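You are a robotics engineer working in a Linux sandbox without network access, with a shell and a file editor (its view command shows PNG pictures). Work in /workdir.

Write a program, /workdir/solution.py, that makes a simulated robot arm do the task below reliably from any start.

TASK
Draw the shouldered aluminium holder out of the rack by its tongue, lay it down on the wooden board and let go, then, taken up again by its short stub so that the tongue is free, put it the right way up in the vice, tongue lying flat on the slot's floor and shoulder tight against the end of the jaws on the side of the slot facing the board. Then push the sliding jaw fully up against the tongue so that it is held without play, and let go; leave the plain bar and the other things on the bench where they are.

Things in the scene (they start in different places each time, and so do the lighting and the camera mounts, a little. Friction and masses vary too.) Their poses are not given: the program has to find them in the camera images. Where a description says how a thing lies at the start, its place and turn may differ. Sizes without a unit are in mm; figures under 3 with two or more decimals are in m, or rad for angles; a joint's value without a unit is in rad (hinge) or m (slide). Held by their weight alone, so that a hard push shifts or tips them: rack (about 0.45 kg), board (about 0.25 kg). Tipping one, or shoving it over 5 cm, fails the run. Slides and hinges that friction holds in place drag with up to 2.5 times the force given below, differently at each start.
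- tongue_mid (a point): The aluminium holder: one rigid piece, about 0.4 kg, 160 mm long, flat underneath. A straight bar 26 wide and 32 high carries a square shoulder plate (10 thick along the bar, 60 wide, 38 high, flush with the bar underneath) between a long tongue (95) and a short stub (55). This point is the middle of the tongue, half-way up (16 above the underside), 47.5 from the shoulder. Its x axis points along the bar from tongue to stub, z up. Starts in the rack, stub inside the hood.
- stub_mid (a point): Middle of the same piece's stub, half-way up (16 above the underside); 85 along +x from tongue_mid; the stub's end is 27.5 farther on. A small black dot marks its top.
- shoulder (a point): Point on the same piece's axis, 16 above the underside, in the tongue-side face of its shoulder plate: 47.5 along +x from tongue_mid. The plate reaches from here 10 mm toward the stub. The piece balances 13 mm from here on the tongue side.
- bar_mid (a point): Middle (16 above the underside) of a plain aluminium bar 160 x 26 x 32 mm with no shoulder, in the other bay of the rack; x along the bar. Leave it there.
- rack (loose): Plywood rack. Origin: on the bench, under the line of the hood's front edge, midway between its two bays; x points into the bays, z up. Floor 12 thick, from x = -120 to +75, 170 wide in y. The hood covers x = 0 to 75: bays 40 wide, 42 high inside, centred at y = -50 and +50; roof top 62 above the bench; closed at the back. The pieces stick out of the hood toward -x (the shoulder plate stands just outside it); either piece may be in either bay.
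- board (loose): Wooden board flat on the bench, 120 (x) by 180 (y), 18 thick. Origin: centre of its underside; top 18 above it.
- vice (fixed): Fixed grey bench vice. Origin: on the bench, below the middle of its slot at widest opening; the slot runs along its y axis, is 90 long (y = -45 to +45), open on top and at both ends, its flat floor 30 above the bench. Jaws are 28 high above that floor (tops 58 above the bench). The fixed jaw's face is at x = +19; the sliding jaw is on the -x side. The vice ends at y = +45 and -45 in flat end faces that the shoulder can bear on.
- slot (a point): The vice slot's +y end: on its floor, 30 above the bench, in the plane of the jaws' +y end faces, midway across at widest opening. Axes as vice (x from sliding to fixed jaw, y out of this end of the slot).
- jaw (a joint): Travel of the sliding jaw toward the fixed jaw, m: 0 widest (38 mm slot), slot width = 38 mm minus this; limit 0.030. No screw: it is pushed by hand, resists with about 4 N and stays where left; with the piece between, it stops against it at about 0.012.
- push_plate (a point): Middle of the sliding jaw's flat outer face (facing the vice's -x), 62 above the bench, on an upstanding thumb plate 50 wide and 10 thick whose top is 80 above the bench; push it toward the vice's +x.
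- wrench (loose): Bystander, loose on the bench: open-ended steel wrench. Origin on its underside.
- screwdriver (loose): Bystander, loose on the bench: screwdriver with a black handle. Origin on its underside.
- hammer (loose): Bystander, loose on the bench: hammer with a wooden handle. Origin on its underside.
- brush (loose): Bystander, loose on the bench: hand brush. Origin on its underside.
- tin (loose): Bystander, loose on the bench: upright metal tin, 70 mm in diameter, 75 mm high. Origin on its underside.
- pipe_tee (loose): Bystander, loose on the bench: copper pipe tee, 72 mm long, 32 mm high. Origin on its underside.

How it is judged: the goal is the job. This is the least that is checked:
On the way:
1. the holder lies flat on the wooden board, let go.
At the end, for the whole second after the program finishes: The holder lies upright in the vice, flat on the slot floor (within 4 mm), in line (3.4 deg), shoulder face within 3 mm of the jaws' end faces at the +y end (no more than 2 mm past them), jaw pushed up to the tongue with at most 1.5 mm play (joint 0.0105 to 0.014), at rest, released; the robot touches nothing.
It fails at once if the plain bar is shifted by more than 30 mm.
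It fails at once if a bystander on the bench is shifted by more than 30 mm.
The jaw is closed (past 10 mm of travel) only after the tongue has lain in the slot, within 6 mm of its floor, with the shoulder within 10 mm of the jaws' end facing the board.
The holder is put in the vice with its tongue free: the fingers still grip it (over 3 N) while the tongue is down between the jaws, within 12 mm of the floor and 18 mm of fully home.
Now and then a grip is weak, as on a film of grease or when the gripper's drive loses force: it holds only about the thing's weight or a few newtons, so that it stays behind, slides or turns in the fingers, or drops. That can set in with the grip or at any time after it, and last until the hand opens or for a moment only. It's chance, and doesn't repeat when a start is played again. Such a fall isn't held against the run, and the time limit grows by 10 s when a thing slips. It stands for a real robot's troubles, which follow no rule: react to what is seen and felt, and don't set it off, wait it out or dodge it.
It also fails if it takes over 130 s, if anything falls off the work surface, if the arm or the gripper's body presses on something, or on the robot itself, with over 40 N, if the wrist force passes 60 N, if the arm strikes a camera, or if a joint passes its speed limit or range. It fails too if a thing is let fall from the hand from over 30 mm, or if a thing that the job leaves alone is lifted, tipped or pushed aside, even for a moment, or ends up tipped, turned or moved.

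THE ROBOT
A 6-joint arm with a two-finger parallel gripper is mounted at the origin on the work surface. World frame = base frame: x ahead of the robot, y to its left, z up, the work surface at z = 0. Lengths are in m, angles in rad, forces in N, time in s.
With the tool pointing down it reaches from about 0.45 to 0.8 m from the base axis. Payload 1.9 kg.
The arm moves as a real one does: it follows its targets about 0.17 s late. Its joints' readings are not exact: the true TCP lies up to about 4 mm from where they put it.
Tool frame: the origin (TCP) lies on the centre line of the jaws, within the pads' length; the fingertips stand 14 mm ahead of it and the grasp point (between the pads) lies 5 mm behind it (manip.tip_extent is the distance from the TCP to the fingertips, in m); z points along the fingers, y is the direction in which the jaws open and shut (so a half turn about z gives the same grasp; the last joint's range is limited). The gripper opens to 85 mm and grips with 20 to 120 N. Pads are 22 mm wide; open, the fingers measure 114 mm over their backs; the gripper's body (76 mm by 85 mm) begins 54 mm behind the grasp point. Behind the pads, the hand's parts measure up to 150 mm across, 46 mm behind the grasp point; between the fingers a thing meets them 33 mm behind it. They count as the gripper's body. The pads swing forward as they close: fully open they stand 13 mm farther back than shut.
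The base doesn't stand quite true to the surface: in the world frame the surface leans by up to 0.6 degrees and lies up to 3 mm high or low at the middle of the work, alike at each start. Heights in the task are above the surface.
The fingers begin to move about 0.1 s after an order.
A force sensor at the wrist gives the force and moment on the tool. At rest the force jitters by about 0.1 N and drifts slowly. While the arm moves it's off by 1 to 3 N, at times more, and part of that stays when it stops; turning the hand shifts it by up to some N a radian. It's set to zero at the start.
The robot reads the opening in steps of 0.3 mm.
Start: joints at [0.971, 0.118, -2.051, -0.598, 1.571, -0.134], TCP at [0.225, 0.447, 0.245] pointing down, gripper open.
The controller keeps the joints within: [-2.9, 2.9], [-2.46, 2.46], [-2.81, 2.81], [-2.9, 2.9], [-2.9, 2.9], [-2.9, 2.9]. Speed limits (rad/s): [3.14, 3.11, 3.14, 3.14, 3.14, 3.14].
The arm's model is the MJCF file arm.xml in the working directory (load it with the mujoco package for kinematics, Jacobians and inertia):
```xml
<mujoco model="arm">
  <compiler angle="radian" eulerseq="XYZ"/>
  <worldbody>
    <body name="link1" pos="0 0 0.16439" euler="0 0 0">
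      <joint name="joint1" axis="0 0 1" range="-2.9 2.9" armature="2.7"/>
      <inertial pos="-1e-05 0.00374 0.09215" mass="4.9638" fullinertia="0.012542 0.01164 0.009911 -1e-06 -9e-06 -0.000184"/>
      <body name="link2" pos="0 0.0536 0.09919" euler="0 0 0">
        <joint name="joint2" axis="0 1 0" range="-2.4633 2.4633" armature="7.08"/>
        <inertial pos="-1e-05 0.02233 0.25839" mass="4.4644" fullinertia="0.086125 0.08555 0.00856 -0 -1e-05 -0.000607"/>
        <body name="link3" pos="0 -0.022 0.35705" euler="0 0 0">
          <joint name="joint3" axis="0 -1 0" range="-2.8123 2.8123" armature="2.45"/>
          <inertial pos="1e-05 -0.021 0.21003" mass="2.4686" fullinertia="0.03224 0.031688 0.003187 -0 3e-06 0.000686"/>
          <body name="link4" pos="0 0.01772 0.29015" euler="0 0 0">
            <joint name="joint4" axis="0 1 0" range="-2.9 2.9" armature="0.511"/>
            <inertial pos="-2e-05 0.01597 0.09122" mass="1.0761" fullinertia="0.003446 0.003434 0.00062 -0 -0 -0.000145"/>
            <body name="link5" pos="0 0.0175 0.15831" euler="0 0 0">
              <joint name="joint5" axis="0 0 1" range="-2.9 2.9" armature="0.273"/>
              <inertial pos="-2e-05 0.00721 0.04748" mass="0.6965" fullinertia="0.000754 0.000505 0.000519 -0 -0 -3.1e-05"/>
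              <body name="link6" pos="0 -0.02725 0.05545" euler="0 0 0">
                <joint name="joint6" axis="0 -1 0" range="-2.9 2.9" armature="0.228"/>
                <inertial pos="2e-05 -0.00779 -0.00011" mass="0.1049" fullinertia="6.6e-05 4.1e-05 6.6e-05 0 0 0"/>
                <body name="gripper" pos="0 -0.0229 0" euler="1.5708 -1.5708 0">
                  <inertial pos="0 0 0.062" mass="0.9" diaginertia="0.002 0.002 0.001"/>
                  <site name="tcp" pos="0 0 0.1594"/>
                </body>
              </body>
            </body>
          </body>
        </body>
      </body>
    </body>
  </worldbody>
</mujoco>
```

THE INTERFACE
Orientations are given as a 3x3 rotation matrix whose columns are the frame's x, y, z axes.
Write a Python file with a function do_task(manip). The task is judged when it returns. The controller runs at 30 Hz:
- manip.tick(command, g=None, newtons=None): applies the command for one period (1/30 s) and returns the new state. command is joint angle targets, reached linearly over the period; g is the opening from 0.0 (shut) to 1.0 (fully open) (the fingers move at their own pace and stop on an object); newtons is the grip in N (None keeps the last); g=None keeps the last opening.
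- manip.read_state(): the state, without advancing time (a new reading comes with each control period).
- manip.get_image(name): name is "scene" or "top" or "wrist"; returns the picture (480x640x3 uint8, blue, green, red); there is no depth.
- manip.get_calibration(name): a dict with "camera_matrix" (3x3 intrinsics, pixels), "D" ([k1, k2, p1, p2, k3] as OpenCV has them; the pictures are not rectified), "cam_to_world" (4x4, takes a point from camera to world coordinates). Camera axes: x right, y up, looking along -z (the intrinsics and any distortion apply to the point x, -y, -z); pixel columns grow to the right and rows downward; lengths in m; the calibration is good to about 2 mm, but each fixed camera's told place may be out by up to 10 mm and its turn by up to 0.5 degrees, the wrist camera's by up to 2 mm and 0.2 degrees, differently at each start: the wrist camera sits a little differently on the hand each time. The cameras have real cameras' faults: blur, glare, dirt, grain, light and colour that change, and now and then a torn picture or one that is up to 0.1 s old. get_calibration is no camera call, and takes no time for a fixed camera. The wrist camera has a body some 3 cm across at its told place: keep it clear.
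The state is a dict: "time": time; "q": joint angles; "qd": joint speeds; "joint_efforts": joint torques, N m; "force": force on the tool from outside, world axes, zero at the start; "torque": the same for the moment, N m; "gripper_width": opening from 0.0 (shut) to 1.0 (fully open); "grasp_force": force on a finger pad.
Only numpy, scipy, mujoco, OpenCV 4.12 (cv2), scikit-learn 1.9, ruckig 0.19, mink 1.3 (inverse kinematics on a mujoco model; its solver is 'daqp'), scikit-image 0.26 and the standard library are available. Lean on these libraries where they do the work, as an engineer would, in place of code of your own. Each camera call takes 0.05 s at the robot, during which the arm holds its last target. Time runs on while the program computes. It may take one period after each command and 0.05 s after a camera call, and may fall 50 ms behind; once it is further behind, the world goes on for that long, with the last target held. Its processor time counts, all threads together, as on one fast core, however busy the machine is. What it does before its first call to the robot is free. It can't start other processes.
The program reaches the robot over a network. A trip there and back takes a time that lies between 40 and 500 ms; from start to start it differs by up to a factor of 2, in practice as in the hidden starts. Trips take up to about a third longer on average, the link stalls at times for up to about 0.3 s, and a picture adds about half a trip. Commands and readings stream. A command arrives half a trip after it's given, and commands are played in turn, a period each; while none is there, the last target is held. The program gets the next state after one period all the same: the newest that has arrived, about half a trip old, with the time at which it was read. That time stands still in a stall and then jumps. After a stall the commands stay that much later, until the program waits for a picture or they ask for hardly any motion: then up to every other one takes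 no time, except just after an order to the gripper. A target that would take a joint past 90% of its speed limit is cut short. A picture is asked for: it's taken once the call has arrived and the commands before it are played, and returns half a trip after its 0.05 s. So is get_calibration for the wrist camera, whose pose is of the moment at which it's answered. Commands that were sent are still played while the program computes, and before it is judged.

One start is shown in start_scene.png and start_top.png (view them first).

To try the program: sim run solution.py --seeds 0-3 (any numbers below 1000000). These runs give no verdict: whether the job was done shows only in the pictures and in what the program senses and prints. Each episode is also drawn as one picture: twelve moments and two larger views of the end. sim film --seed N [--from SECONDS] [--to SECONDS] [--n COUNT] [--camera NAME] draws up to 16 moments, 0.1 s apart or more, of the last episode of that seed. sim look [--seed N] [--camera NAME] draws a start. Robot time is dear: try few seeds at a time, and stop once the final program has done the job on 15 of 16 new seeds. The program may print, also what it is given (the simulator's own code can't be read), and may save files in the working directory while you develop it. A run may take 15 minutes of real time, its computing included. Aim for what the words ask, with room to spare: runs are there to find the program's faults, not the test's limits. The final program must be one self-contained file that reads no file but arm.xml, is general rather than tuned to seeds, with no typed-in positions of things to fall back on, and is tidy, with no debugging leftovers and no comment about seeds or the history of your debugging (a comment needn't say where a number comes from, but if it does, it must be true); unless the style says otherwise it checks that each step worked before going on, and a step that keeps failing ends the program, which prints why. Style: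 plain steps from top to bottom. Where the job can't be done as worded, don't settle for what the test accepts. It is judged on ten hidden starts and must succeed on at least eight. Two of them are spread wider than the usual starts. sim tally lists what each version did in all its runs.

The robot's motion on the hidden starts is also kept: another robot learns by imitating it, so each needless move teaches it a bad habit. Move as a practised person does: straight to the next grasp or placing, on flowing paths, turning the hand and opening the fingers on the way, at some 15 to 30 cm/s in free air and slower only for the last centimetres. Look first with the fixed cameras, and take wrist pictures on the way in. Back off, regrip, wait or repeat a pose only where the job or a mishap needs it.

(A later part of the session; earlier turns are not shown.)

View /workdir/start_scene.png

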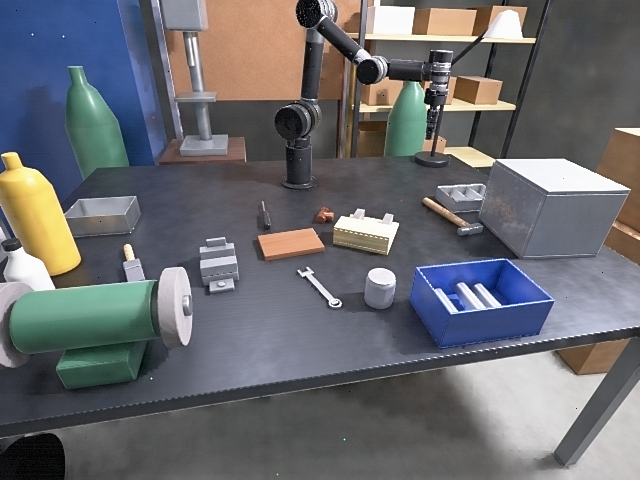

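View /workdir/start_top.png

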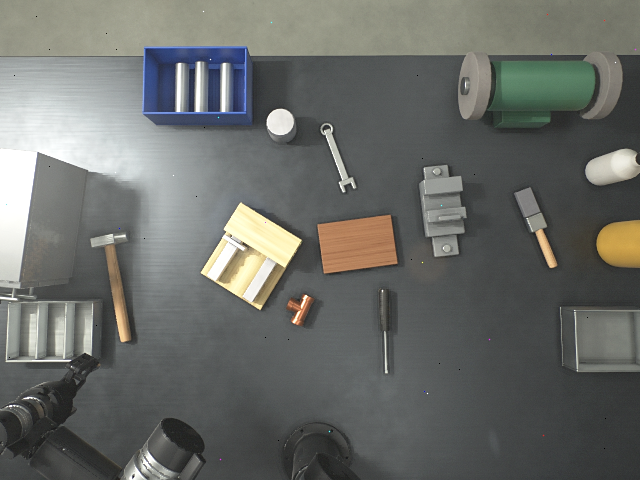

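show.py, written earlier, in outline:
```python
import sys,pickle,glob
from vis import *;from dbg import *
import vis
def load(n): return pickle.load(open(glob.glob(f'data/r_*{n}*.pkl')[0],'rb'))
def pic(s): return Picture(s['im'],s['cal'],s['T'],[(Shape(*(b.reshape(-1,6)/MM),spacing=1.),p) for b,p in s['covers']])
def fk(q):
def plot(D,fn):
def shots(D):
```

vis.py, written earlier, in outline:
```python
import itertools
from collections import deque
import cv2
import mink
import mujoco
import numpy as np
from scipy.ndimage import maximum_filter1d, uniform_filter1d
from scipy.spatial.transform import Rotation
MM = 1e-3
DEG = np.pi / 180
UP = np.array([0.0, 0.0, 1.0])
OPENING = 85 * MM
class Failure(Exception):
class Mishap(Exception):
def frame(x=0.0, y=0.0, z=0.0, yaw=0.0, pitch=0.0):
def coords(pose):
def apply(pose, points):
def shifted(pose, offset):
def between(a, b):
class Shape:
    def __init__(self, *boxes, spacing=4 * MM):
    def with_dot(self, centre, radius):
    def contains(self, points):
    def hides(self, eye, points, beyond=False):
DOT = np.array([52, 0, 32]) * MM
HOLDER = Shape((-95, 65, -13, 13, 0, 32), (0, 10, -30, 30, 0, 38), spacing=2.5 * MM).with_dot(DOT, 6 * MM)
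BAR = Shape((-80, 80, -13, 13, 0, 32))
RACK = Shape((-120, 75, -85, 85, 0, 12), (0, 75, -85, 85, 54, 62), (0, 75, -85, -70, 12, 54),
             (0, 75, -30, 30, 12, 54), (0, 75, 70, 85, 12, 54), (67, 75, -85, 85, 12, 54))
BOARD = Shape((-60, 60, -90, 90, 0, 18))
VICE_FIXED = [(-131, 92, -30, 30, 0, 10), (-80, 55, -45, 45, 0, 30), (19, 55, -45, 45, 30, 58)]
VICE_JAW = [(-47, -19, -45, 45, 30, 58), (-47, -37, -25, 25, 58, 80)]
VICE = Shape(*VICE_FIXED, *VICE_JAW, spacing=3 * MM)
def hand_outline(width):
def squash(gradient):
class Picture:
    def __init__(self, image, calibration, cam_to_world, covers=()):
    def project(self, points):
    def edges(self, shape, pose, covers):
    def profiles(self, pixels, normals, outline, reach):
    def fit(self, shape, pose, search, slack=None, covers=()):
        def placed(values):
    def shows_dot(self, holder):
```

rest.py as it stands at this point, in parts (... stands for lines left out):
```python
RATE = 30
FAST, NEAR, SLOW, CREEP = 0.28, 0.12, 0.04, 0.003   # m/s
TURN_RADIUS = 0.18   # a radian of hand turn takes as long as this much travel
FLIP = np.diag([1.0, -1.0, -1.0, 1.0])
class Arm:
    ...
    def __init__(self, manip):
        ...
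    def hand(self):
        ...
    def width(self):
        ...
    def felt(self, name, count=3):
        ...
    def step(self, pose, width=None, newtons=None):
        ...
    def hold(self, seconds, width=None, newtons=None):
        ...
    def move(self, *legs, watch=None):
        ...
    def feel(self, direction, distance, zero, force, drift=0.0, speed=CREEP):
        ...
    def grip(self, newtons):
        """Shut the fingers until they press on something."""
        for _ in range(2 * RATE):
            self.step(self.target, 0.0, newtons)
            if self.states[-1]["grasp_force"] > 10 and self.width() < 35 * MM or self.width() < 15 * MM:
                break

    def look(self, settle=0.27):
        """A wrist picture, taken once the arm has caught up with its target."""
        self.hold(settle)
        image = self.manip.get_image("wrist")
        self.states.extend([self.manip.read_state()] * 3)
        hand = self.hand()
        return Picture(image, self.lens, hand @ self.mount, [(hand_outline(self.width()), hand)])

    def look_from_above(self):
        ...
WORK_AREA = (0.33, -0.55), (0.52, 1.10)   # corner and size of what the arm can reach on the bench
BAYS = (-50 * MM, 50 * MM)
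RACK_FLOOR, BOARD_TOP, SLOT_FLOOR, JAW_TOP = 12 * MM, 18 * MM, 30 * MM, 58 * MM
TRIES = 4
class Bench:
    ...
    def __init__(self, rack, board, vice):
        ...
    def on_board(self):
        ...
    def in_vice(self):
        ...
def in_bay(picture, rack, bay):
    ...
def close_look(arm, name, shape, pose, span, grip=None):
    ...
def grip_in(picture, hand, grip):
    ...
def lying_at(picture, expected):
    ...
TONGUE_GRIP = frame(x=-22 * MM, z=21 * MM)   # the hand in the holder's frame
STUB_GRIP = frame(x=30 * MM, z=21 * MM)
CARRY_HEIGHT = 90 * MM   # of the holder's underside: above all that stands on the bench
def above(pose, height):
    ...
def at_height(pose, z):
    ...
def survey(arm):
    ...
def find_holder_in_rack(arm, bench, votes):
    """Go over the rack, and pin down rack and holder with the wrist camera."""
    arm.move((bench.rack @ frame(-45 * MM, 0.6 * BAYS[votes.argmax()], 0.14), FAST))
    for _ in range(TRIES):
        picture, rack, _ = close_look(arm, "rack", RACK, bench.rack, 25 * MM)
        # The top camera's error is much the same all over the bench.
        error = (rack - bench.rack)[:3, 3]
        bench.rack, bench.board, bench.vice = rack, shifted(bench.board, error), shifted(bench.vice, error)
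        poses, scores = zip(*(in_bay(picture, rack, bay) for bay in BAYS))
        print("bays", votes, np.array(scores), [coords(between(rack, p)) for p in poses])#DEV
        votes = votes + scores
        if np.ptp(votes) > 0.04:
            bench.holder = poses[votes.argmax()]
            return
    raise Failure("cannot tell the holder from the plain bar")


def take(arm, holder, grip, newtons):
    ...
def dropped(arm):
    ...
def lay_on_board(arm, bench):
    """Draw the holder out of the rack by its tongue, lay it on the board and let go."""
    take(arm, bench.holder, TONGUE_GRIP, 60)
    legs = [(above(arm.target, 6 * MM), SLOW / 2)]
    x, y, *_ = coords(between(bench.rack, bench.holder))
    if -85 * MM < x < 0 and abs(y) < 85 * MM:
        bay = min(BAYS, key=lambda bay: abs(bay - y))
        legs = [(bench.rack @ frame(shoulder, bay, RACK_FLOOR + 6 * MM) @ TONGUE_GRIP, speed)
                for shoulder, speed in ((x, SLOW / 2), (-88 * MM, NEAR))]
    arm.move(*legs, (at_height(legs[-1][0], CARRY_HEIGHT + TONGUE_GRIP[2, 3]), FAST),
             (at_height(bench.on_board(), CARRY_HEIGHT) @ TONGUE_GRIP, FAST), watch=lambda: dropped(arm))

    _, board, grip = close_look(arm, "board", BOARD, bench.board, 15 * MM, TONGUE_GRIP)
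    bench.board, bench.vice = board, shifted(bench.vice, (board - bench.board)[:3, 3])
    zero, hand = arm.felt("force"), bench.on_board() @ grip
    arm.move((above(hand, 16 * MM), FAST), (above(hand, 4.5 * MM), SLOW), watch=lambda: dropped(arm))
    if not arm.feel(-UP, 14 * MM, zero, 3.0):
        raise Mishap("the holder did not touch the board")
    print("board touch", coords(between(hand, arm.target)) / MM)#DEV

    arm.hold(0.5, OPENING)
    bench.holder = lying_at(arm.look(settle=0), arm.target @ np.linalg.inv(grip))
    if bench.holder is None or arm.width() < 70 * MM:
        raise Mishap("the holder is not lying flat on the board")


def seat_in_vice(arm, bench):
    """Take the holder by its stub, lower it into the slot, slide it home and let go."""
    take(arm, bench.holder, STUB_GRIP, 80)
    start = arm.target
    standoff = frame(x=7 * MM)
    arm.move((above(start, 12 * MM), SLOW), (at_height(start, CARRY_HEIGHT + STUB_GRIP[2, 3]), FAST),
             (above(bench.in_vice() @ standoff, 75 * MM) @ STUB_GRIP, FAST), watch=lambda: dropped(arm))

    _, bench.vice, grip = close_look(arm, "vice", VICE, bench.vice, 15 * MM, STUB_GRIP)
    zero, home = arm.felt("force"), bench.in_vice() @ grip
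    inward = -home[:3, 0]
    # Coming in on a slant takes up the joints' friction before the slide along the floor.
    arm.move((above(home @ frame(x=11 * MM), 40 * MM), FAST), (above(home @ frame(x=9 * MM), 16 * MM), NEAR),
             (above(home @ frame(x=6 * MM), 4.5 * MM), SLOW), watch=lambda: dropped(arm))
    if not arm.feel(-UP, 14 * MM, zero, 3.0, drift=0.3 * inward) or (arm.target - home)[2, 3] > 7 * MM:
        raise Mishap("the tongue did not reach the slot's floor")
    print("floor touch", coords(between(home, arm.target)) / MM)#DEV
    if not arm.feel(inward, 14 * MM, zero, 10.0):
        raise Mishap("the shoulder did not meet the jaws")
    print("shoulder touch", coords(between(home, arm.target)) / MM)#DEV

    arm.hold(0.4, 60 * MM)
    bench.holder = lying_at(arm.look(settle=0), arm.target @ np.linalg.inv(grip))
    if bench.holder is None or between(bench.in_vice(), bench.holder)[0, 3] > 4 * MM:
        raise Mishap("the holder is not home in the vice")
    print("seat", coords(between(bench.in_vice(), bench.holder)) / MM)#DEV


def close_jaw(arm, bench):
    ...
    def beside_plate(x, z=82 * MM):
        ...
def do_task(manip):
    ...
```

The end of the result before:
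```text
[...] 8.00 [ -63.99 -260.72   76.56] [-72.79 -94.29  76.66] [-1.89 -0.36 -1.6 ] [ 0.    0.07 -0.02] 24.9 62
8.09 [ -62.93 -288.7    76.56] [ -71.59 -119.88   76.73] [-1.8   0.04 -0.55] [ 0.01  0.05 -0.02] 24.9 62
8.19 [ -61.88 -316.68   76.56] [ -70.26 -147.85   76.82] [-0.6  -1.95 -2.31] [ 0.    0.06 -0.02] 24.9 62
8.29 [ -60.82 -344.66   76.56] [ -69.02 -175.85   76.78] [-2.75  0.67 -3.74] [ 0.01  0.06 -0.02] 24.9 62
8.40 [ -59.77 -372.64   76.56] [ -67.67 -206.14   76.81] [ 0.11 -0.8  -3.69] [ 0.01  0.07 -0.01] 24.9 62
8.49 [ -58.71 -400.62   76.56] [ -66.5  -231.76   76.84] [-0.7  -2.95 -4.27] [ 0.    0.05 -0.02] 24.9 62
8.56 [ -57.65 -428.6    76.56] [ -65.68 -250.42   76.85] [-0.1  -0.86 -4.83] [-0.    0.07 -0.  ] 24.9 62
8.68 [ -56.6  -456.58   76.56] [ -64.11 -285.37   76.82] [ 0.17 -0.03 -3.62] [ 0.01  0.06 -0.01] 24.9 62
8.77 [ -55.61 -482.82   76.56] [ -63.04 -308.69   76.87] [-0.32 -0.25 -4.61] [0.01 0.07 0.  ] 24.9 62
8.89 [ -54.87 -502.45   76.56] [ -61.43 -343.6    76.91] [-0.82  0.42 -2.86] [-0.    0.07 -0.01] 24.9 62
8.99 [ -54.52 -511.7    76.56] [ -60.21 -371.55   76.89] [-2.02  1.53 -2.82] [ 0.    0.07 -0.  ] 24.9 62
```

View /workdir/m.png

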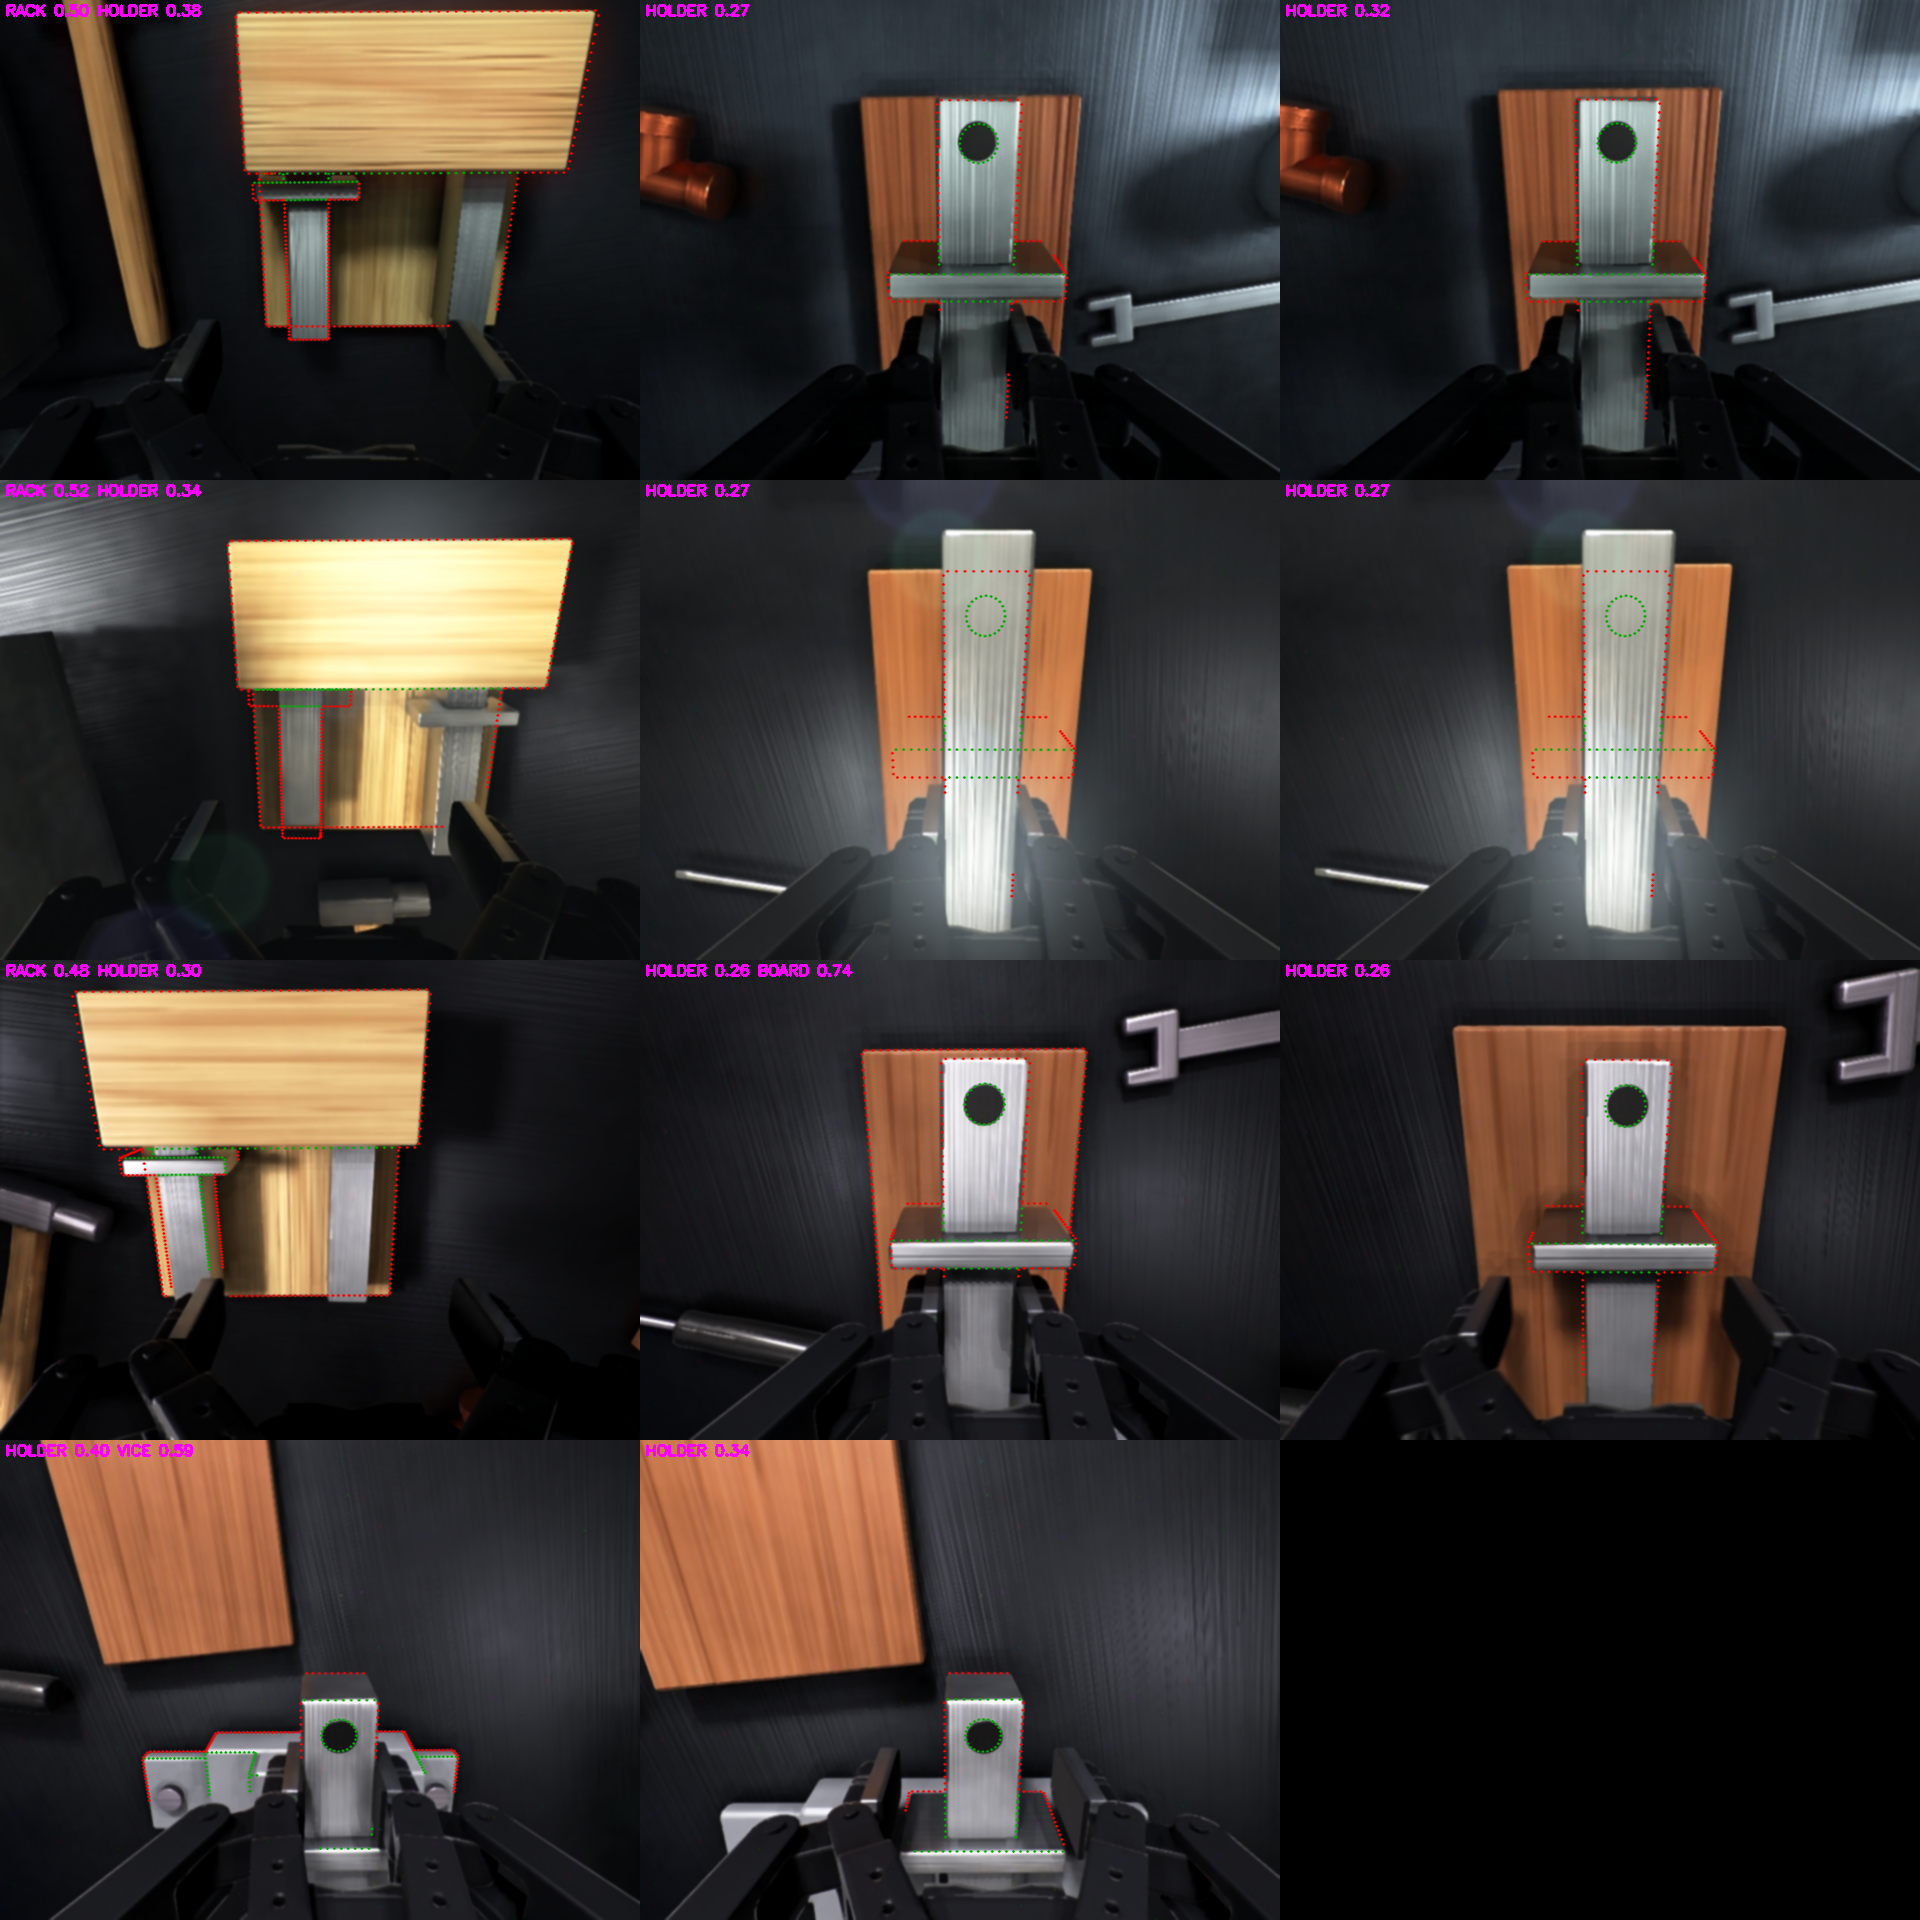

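```bash
cd /workdir; python - <<'E'
s=open('rest.py').read()
s=s.replace('''    def look(self, settle=0.27):
        """A wrist picture, taken once the arm has caught up with its target."""
        self.hold(settle)
''','''    def look(self):
        """A wrist picture, taken once the arm has caught up with its target."""
        for _ in range(2 * RATE):
            if np.linalg.norm((self.hand() - self.target)[:3, 3]) < 3 * MM:
                break
            self.step(self.target)
''').replace("look(settle=0)","look()")
s=s.replace("frame(-45 * MM, 0.6 * BAYS[votes.argmax()], 0.14)","frame(-52 * MM, 0, 0.135)")
open('rest.py','w').write(s)
E
cat > short.py <<'E'

def do_task(manip):
    arm = Arm(manip)
    bench, votes = survey(arm)
    arm.move((bench.rack @ frame(-52 * MM, 0, 0.135), FAST))
    _,a,_=close_look(arm, "rack", RACK, bench.rack, 25 * MM)
    print(np.abs(arm.states[-1]['qd']).max(), coords(between(arm.target,arm.hand()))/MM)
    close_look(arm, "rack", RACK, a, 25 * MM)
E
cat vis.py rest.py short.py rec.py > dev.py; mkdir -p old; mv data/r_* old/; sim run dev.py --seeds 2-17 | grep -v -e peaks -e drawn -e printed; python - <<'E'
from show import *
out=[pic(pickle.load(open(f,'rb'))['shots'][1]).image.astype(np.uint8)[:400,90:570] for f in sorted(glob.glob('data/r_*'))]
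cv2.imwrite('m.png',grid(out,4))
E
```

View /workdir/m.png

```text
seed 2: ran (6.42 s, 0.69 s of it while the program computed)
    rack 0.46030075907121415 [-0.0137 -0.0039 -0.001   0.0044 -0.    ]
    0.001961736224325003 [-0.0196  0.0082  0.0858  0.0108 -0.1213]
    rack 0.4686834047058181 [ 0.0001  0.0011 -0.002   0.0029 -0.    ]
    REC 22002_9882
seed 3: ran (6.63 s, 0.69 s of it while the program computed)
    rack 0.44975936090121615 [-0.002   0.0089  0.0006  0.0046 -0.    ]
    0.002064019549041899 [ 0.0776  0.0869  0.1809  0.1287 -0.6527]
    rack 0.4271819673933084 [ 0.0002  0.001   0.0001  0.0029 -0.    ]
    REC 22002_9879
seed 4: ran (6.21 s, 0.52 s of it while the program computed)
    rack 0.45310234210156963 [ 0.003   0.003  -0.0006  0.0064 -0.    ]
    0.0023457140827924895 [-0.1502  0.0601  0.0454  0.284   0.0252]
    rack 0.4497963772437698 [-0.0003  0.0002  0.      0.001  -0.    ]
    REC 22002_9880
seed 5: ran (5.82 s, 0.65 s of it while the program computed)
    rack 0.48050333570865994 [-0.0005  0.0042 -0.0015  0.0107 -0.    ]
    0.0049902396166061685 [-0.251   0.4528  0.4536  0.9594 -0.8106]
    rack 0.4742890537324804 [-0.0002  0.0006 -0.0004  0.0026 -0.    ]
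    REC 22002_9878
seed 6: ran (5.43 s, 0.53 s of it while the program computed)
    rack 0.39583797074557436 [ 0.0012  0.0064 -0.0006 -0.005  -0.    ]
    0.005078380768207519 [-0.3353  0.3594  0.2341  0.9405 -0.236 ]
    rack 0.36005766579573734 [ 0.0019 -0.0003  0.0001  0.009  -0.    ]
    REC 22009_10393
seed 7: ran (6.0 s, 0.57 s of it while the program computed)
    rack 0.44493015482007625 [-0.0006  0.0055  0.0002 -0.0011 -0.    ]
    0.002273180195379852 [-0.1157  0.2179  0.2224  0.4694 -0.5779]
    rack 0.4386547220580713 [-0.0003  0.0002  0.0002  0.0009 -0.    ]
    REC 22009_10395
seed 8: ran (5.82 s, 0.57 s of it while the program computed)
    rack 0.43158426627085716 [-0.0049  0.0073 -0.0001  0.0033 -0.    ]
    0.004479852576950674 [-0.1713  0.3713  0.3748  0.7455 -0.7732]
    rack 0.4410613810716809 [-0.      0.0003  0.0002  0.0013 -0.    ]
    REC 22009_10399
seed 9: ran (5.82 s, 0.59 s of it while the program computed)
    rack 0.4521642684876237 [-0.0128  0.0003 -0.0002  0.007  -0.    ]
    0.0018988577704320633 [-0.1005  0.1561  0.081   0.3619 -0.0796]
    rack 0.44888509295327056 [-0.0002  0.0003  0.0001  0.0006 -0.    ]
    REC 22009_10402
seed 10: ran (5.57 s, 0.53 s of it while the program computed)
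    rack 0.47283595860370353 [-0.0041  0.0037 -0.0012  0.0132 -0.    ]
    0.004465749604144653 [-0.2355  0.2826  0.2993  0.7188 -0.5461]
    rack 0.4679228976215809 [-0.0001  0.0003  0.0002  0.0012 -0.    ]
    REC 22016_11013
seed 11: ran (6.36 s, 0.44 s of it while the program computed)
    rack 0.35565415770563563 [ 0.0055  0.0024 -0.0005 -0.005  -0.    ]
    0.0024002895613742976 [-0.0672  0.111   0.0447  0.2701 -0.0385]
    rack 0.3565889350743055 [-0.0002  0.     -0.0003 -0.0002 -0.    ]
    REC 22016_11016
seed 12: ran (5.74 s, 0.47 s of it while the program computed)
    rack 0.451490510455285 [-0.0019 -0.0034  0.0001  0.0135 -0.    ]
    0.002308842996400476 [-0.2191  0.1265  0.2058  0.4577 -0.2933]
    rack 0.45652916157089296 [-0.0002  0.0003  0.0004  0.0009 -0.    ]
    REC 22016_11019
seed 13: ran (5.19 s, 0.55 s of it while the program computed)
    rack 0.48604760107968914 [-0.0085 -0.007   0.0006  0.0092 -0.    ]
    0.0045552779562362125 [-0.4379  0.2067  0.1651  0.9382 -0.0409]
    rack 0.49048531597179795 [-0.0002  0.      0.0001  0.0006 -0.    ]
    REC 22016_11022
seed 14: ran (5.62 s, 0.57 s of it while the program computed)
    rack 0.4040301135850323 [ 0.0012 -0.0054  0.0014  0.008  -0.    ]
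    0.0036512722172088014 [-0.1661  0.2789  0.129   0.6383 -0.133 ]
    rack 0.39144114071191677 [ 0.0007 -0.0005  0.0004 -0.01   -0.    ]
    REC 22022_11630
seed 15: ran (5.57 s, 0.55 s of it while the program computed)
    rack 0.4132254594829144 [-0.001   0.0002 -0.0016  0.0057 -0.    ]
    0.0036100297666437848 [-0.0808  0.3538  0.2941  0.6797 -0.7641]
    rack 0.41954271847972474 [-0.      0.0003  0.0004  0.0007 -0.    ]
    REC 22023_11633
seed 16: ran (5.98 s, 0.52 s of it while the program computed)
    rack 0.4179536301514787 [ 0.0072  0.0094  0.0004  0.0155 -0.    ]
    0.0020213471219169984 [-0.0273  0.163   0.1197  0.3568 -0.2946]
    rack 0.40729853465786764 [ 0.     -0.0004  0.0009 -0.0075 -0.    ]
    REC 22023_11636
seed 17: ran (6.42 s, 0.51 s of it while the program computed)
    rack 0.4436386202430667 [ 0.0122 -0.0018  0.001   0.0038 -0.    ]
    0.0016010051851468308 [-0.0863  0.007   0.0005  0.1438  0.0795]
    rack 0.45210319863495685 [-0.0004  0.      0.0003 -0.001  -0.    ]
    REC 22024_11639
16 run
```

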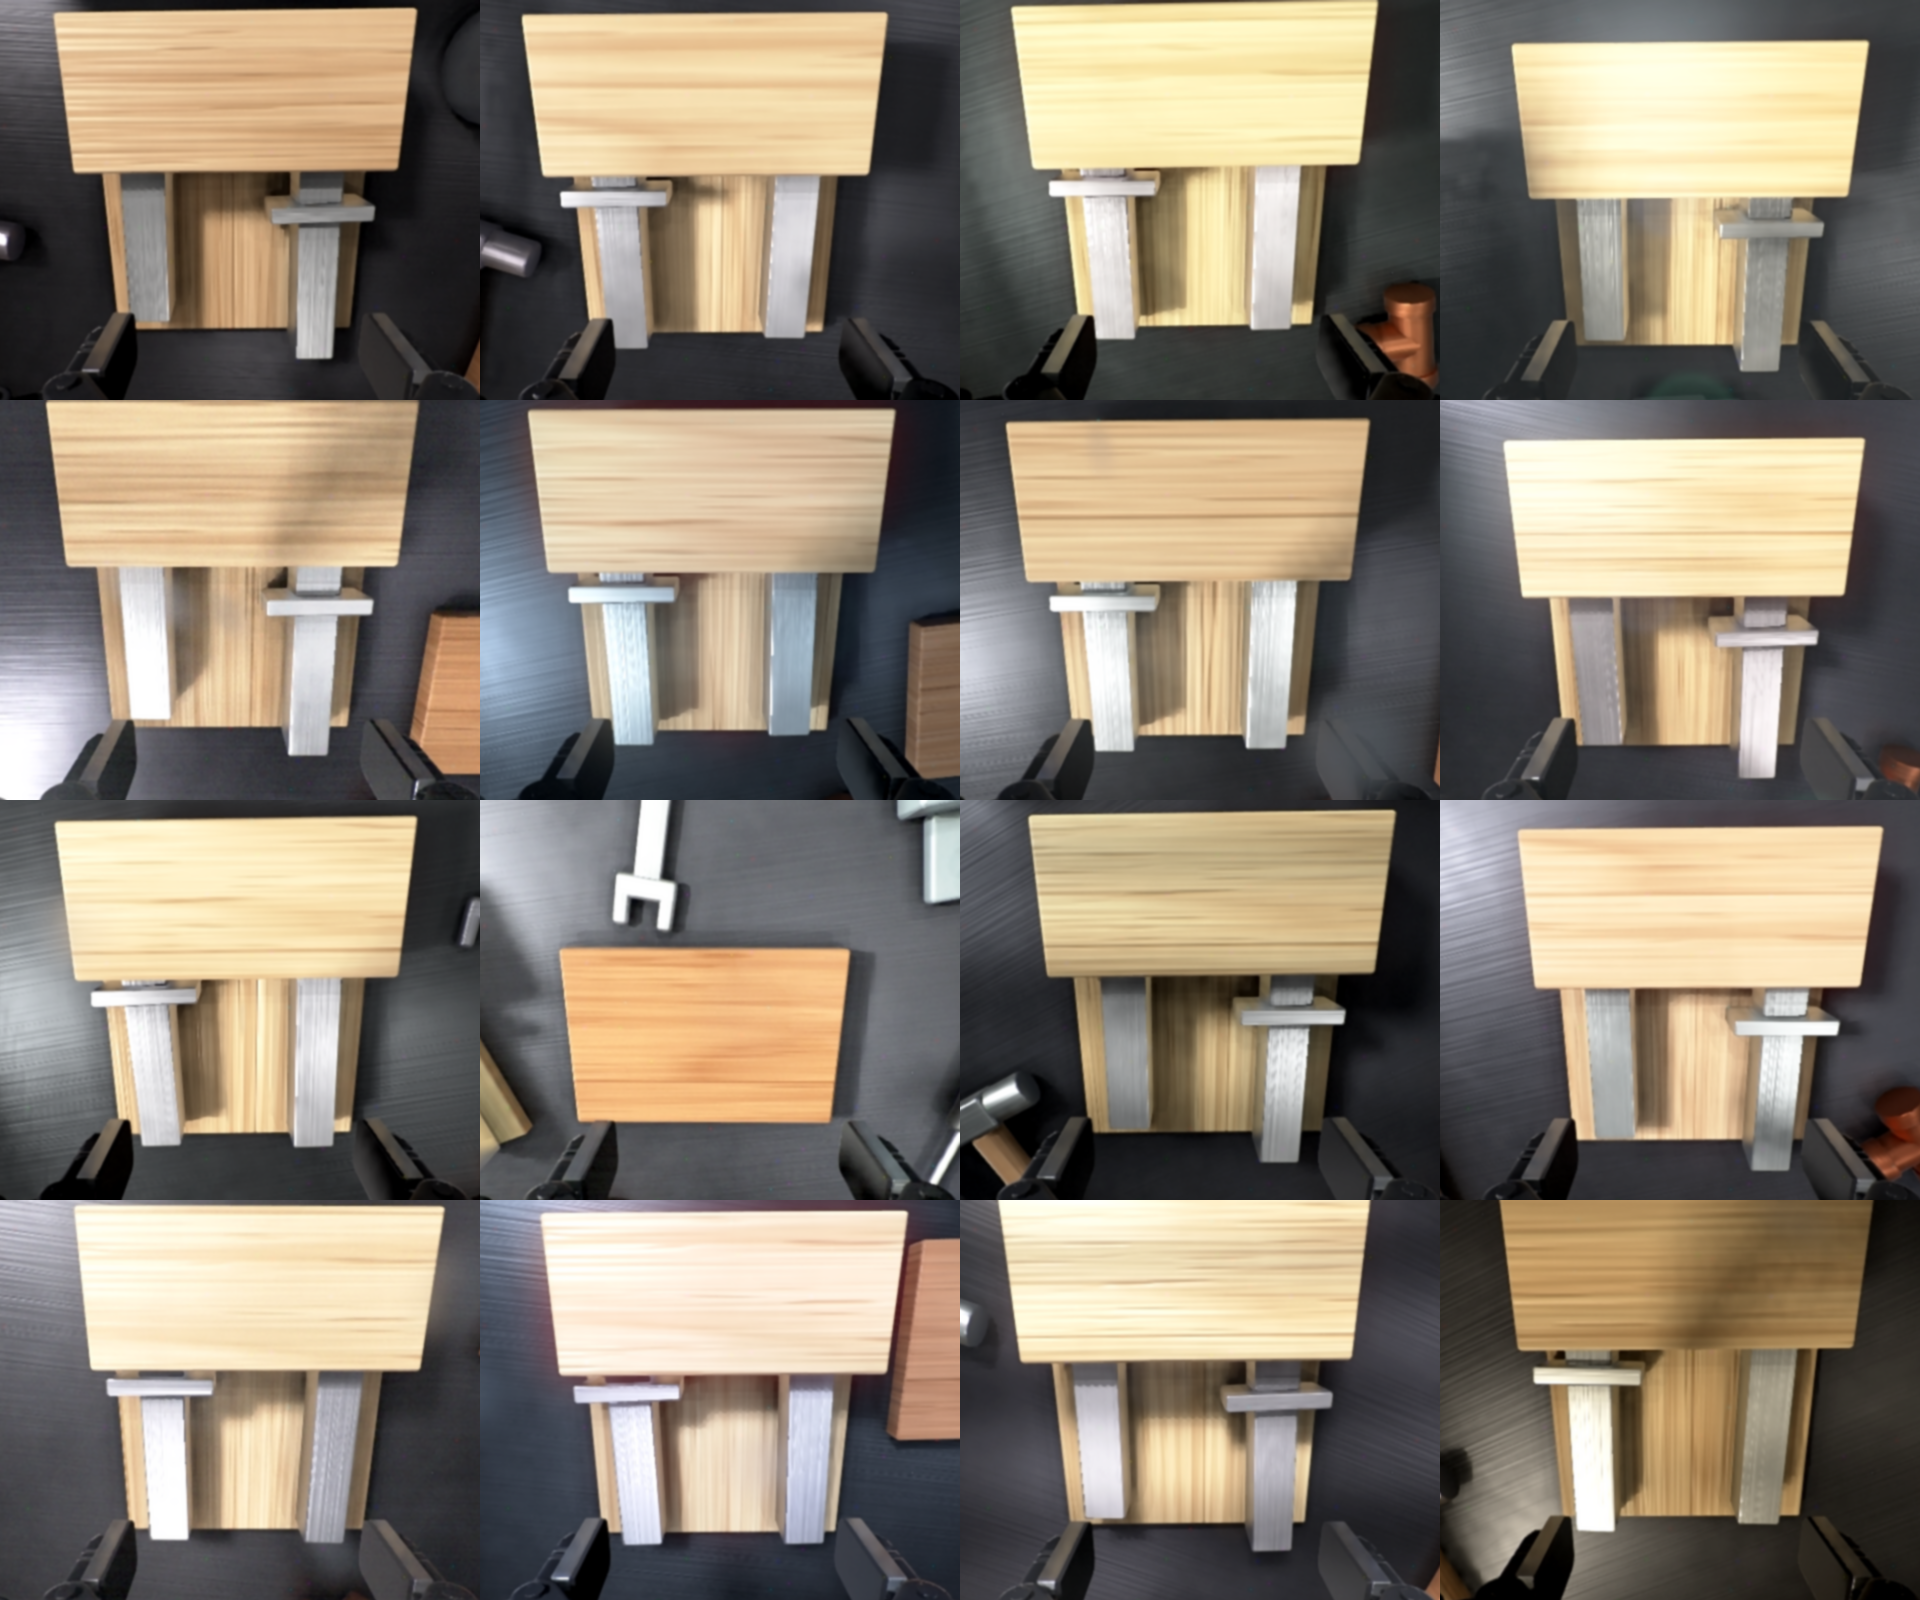

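```bash
cd /workdir; mkdir -p rackset; mv data/r_* rackset/; cat > t7.py <<'E'
from show import *
np.set_printoptions(precision=2,suppress=True,linewidth=200)
Ds=[pickle.load(open(f,'rb')) for f in sorted(glob.glob('rackset/r_*'))]
out=[]
for D in (Ds[1],Ds[4]):
    p=pic(D['shots'][2]);f=[f for f in D['fits'] if f[0]==2][0]
    p.image=(p.image/255)**(1/1.6)*255
    out.append(draw(p,[(RACK,f[3])],2)[:760,200:1150])
cv2.imwrite('m.png',np.hstack(out))
E
python t7.py
```

View /workdir/m.png

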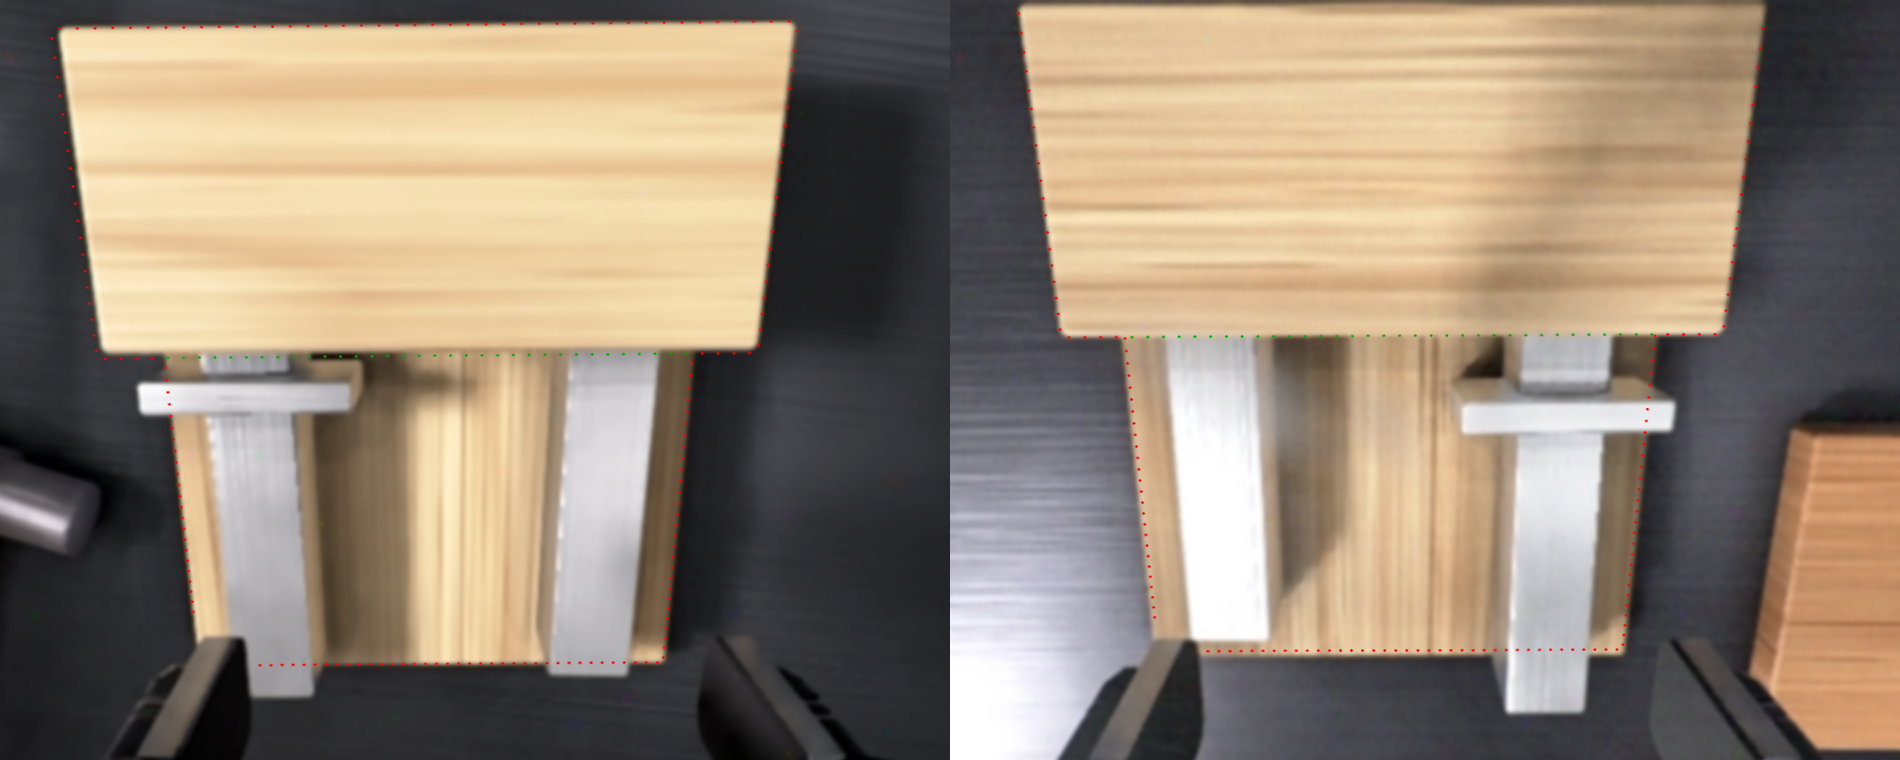

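```bash
cd /workdir; cat > t7.py <<'E'
from show import *
np.set_printoptions(precision=1,suppress=True,linewidth=200)
Ds=[pickle.load(open(f,'rb')) for f in sorted(glob.glob('rackset/r_*'))]
for D in Ds:
    p=pic(D['shots'][2]);f=[f for f in D['fits'] if f[0]==2][0]
    r,sc=p.fit(RACK,f[3],dict(x=3*MM,y=3*MM,z=7*MM,yaw=1*DEG))
    P,px,n,o=p.edges(RACK,r,[]);T=p.profiles(px,n,o,7);off=T.argmax(1)-7
    k=T.argmax(1).clip(1,13);i=np.arange(len(k));off=k-7+.5*(T[i,k+1]-T[i,k-1])/np.maximum(2*T[i,k]-T[i,k+1]-T[i,k-1],1e-3)
    P=np.rint(P*1e3);sel=[(P[:,2]==62)&(P[:,1]==85),(P[:,2]==62)&(P[:,1]==-85),(P[:,2]==62)&(P[:,0]==75),(P[:,2]==62)&(P[:,0]==0)&o,(P[:,2]==12)&(P[:,1]==85),(P[:,2]==12)&(P[:,1]==-85),(P[:,2]==12)&(P[:,0]==-120)]
    print(coords(r)[:4]*1e3,round(f[4],2),round(sc,2),np.array([np.median(off[s]) if s.any() else np.nan for s in sel]))
E
python t7.py
```

```text
[672.3 252.2  -3.7  66. ] 0.47 0.43 [-0.1 -0.  -0.  -1.   1.3  1.4  2.1]
[596.3 278.6  -1.6 123.2] 0.43 0.43 [ 0.  -0.  -0.1 -0.5  1.6  1.4  2.5]
[ 541.6  237.    -0.6 -276.9] 0.45 0.45 [-0.3 -4.6  nan -1.   0.2 -0.2  0.5]
[ 615.2  358.7   -3.1 -186.4] 0.47 0.47 [ 0.   0.1 -0.1 -0.3  0.9  1.7  2.2]
[559.6 221.1   2.8  -6.1] 0.36 0.41 [-2.2 -3.7  nan -0.6 -0.1 -0.2  0.2]
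[ 600.4  194.3   -1.8 -208. ] 0.44 0.41 [-0.   0.1 -0.1 -0.9  1.1  1.8  2.4]
[ 641.8  171.6    0.  -157.6] 0.44 0.44 [-0.4 -3.2  0.1 -1.9  0.8 -0.1  0.2]
[538.4 274.3   0.4 216.4] 0.45 0.47 [-2.6 -0.3  0.  -1.9 -0.1  0.9  0.3]
[ 607.2  239.3   -1.2 -150.7] 0.47 0.46 [-3.  -0.6  0.1 -2.1 -0.1  0.8  0.1]
[ 490.4  -28.2   -0.8 -127.6] 0.36 0.35 [-0.7  0.1  nan -5.  -1.2 -0.  -0. ]
[ 593.   297.    -1.2 -452.8] 0.46 0.43 [-0.1 -0.  -0.1 -0.9  1.1  1.7  2. ]
[ 532.6  252.8    0.7 -225.5] 0.49 0.49 [-2.2 -0.2  0.1 -1.4 -0.2  1.   0.3]
[532.5 182.   -0.9 132.3] 0.39 0.38 [-0.1 -0.2  nan  0.5  1.6  1.   2.6]
[608.6 222.4   1.4 125.2] 0.42 0.47 [-2.1 -2.4 -0.  -2.8  0.1  0.1 -0.1]
[599.7 316.4  -1.1 387.3] 0.41 0.38 [-0.2 -0.1  nan  0.8  0.9  1.6  3.2]
[ 582.8  262.5    1.4 -406.9] 0.45 0.45 [-0.2 -3.8  nan -1.1 -0.1 -0.1  0.5]
```

```bash
cd /workdir; cat > t7.py <<'E'
from show import *
import vis
np.set_printoptions(precision=1,suppress=True,linewidth=200)
def fr(x=0.,y=0.,z=0.,yaw=0.,pitch=0.,roll=0.):
    T=np.eye(4);T[:3,:3]=Rotation.from_euler('ZYX',[yaw,pitch,roll]).as_matrix();T[:3,3]=x,y,z;return T
vis.frame=fr
Ds=[pickle.load(open(f,'rb')) for f in sorted(glob.glob('rackset/r_*'))]
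for D in Ds:
    p=pic(D['shots'][2]);f=[f for f in D['fits'] if f[0]==2][0]
    r,sc=p.fit(RACK,f[3],dict(x=3*MM,y=3*MM,z=5*MM,pitch=2*DEG),dict(yaw=1*DEG,roll=1*DEG))
    r,sc=p.fit(RACK,r,dict(x=1*MM,y=1*MM),dict(z=5*MM,pitch=2*DEG,yaw=1*DEG,roll=1*DEG))
    P,px,n,o=p.edges(RACK,r,[]);T=p.profiles(px,n,o,7);off=T.argmax(1)-7
    k=T.argmax(1).clip(1,13);i=np.arange(len(k));off=k-7+.5*(T[i,k+1]-T[i,k-1])/np.maximum(2*T[i,k]-T[i,k+1]-T[i,k-1],1e-3)
    P=np.rint(P*1e3);sel=[(P[:,2]==62)&(P[:,1]==85),(P[:,2]==62)&(P[:,1]==-85),(P[:,2]==62)&(P[:,0]==75),(P[:,2]==62)&(P[:,0]==0)&o,(P[:,2]==12)&(P[:,1]==85),(P[:,2]==12)&(P[:,1]==-85),(P[:,2]==12)&(P[:,0]==-120)]
    print(coords(r)[:4]*1e3,r[:2,2]/DEG,round(f[4],2),round(sc,2),np.array([np.median(off[s]) if s.any() else np.nan for s in sel]))
for f in sorted(glob.glob('old/r_*')):
    D=pickle.load(open(f,'rb'))
    for f in D['fits']:
        if f[1]=='BOARD' and f[0]>0:
            p=pic(D['shots'][f[0]]);r,sc=p.fit(BOARD,f[3],dict(x=2*MM,y=2*MM),dict(z=5*MM,pitch=2*DEG,yaw=1*DEG,roll=1*DEG),[(HOLDER,f[5][0][1])]);print(coords(r)[:4]*1e3,r[:2,2]/DEG,sc)
E
python t7.py
```

```text
[671.6 252.2  -3.3  66.1] [ 0.8 -0.1] 0.47 0.59 [-0.   0.  -0.1 -0.8  0.6  0.9 -0.1]
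[595.4 278.5  -1.  123.4] [ 1. -0.] 0.43 0.59 [-0.1  0.  -0.1 -0.3  0.6  0.7 -0.1]
[ 541.1  237.8   -2.8 -268.2] [ 0.9 -0.1] 0.45 0.61 [-0.2 -0.1 -0.8  0.1  0.7  0.4 -0.1]
[ 614.3  358.7   -2.6 -186.2] [0.9 0.1] 0.47 0.63 [ 0.1  0.  -0.1 -0.3  0.8  0.4 -0.1]
[558.6 221.4   0.3  -3.7] [ 0.9 -0.2] 0.36 0.59 [-0.1 -0.1  nan  0.1  0.3  0.8 -0.1]
[ 599.5  194.5   -1.2 -206.9] [ 0.9 -0.3] 0.44 0.56 [ 0.1  0.  -0.1 -0.8  0.4  1.  -0.1]
[ 641.6  172.2   -1.4 -154.9] [ 0.9 -0.1] 0.44 0.61 [ 0.   0.  -0.1 -0.3  0.5  0.7 -0.1]
[538.2 273.9  -0.8 214.4] [ 0.8 -0.1] 0.45 0.62 [ 0.   0.1 -0.1 -0.6  0.4  0.8 -0.1]
[ 606.9  238.7   -2.7 -153.1] [ 0.8 -0.1] 0.47 0.6 [-0.  -0.  -0.1 -0.5  0.8  0.4 -0.1]
[ 490.4  -28.2   -0.9 -127.4] [-0.   0.1] 0.36 0.35 [-0.9  1.2  nan -4.  -1.  -0.   0. ]
[ 592.4  297.3   -0.7 -453. ] [ 0.7 -0.4] 0.46 0.59 [-0.   0.1 -0.1 -0.7  0.5  1.  -0.1]
[ 532.2  252.4   -0.4 -228.2] [ 0.7 -0.2] 0.49 0.62 [-0.   0.1 -0.1 -0.4  0.4  0.9 -0. ]
[531.6 181.9  -0.3 130.4] [0.9 0.1] 0.39 0.59 [-0.1 -0.2  nan  0.4  0.7  0.4 -0.1]
[608.3 222.3  -0.6 125.1] [1.  0.2] 0.42 0.6 [ 0.1 -0.1 -0.1 -0.4  0.8  0.3 -0.2]
[598.6 315.9  -0.4 390.1] [1.1 0.3] 0.41 0.67 [-0.2 -0.1  nan  0.7  0.2  0.3  0. ]
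[ 582.4  263.1   -0.3 -402. ] [0.9 0.1] 0.45 0.59 [-0.1 -0.2  nan  0.   0.3  0.2 -0. ]
[ 604.5  -42.3   -0.2 -190.8] [-0.1 -0. ] 0.752989919234188
[ 508.5 -125.6   -0.9 -113.6] [-0. -0.] 0.7440470519882952
```

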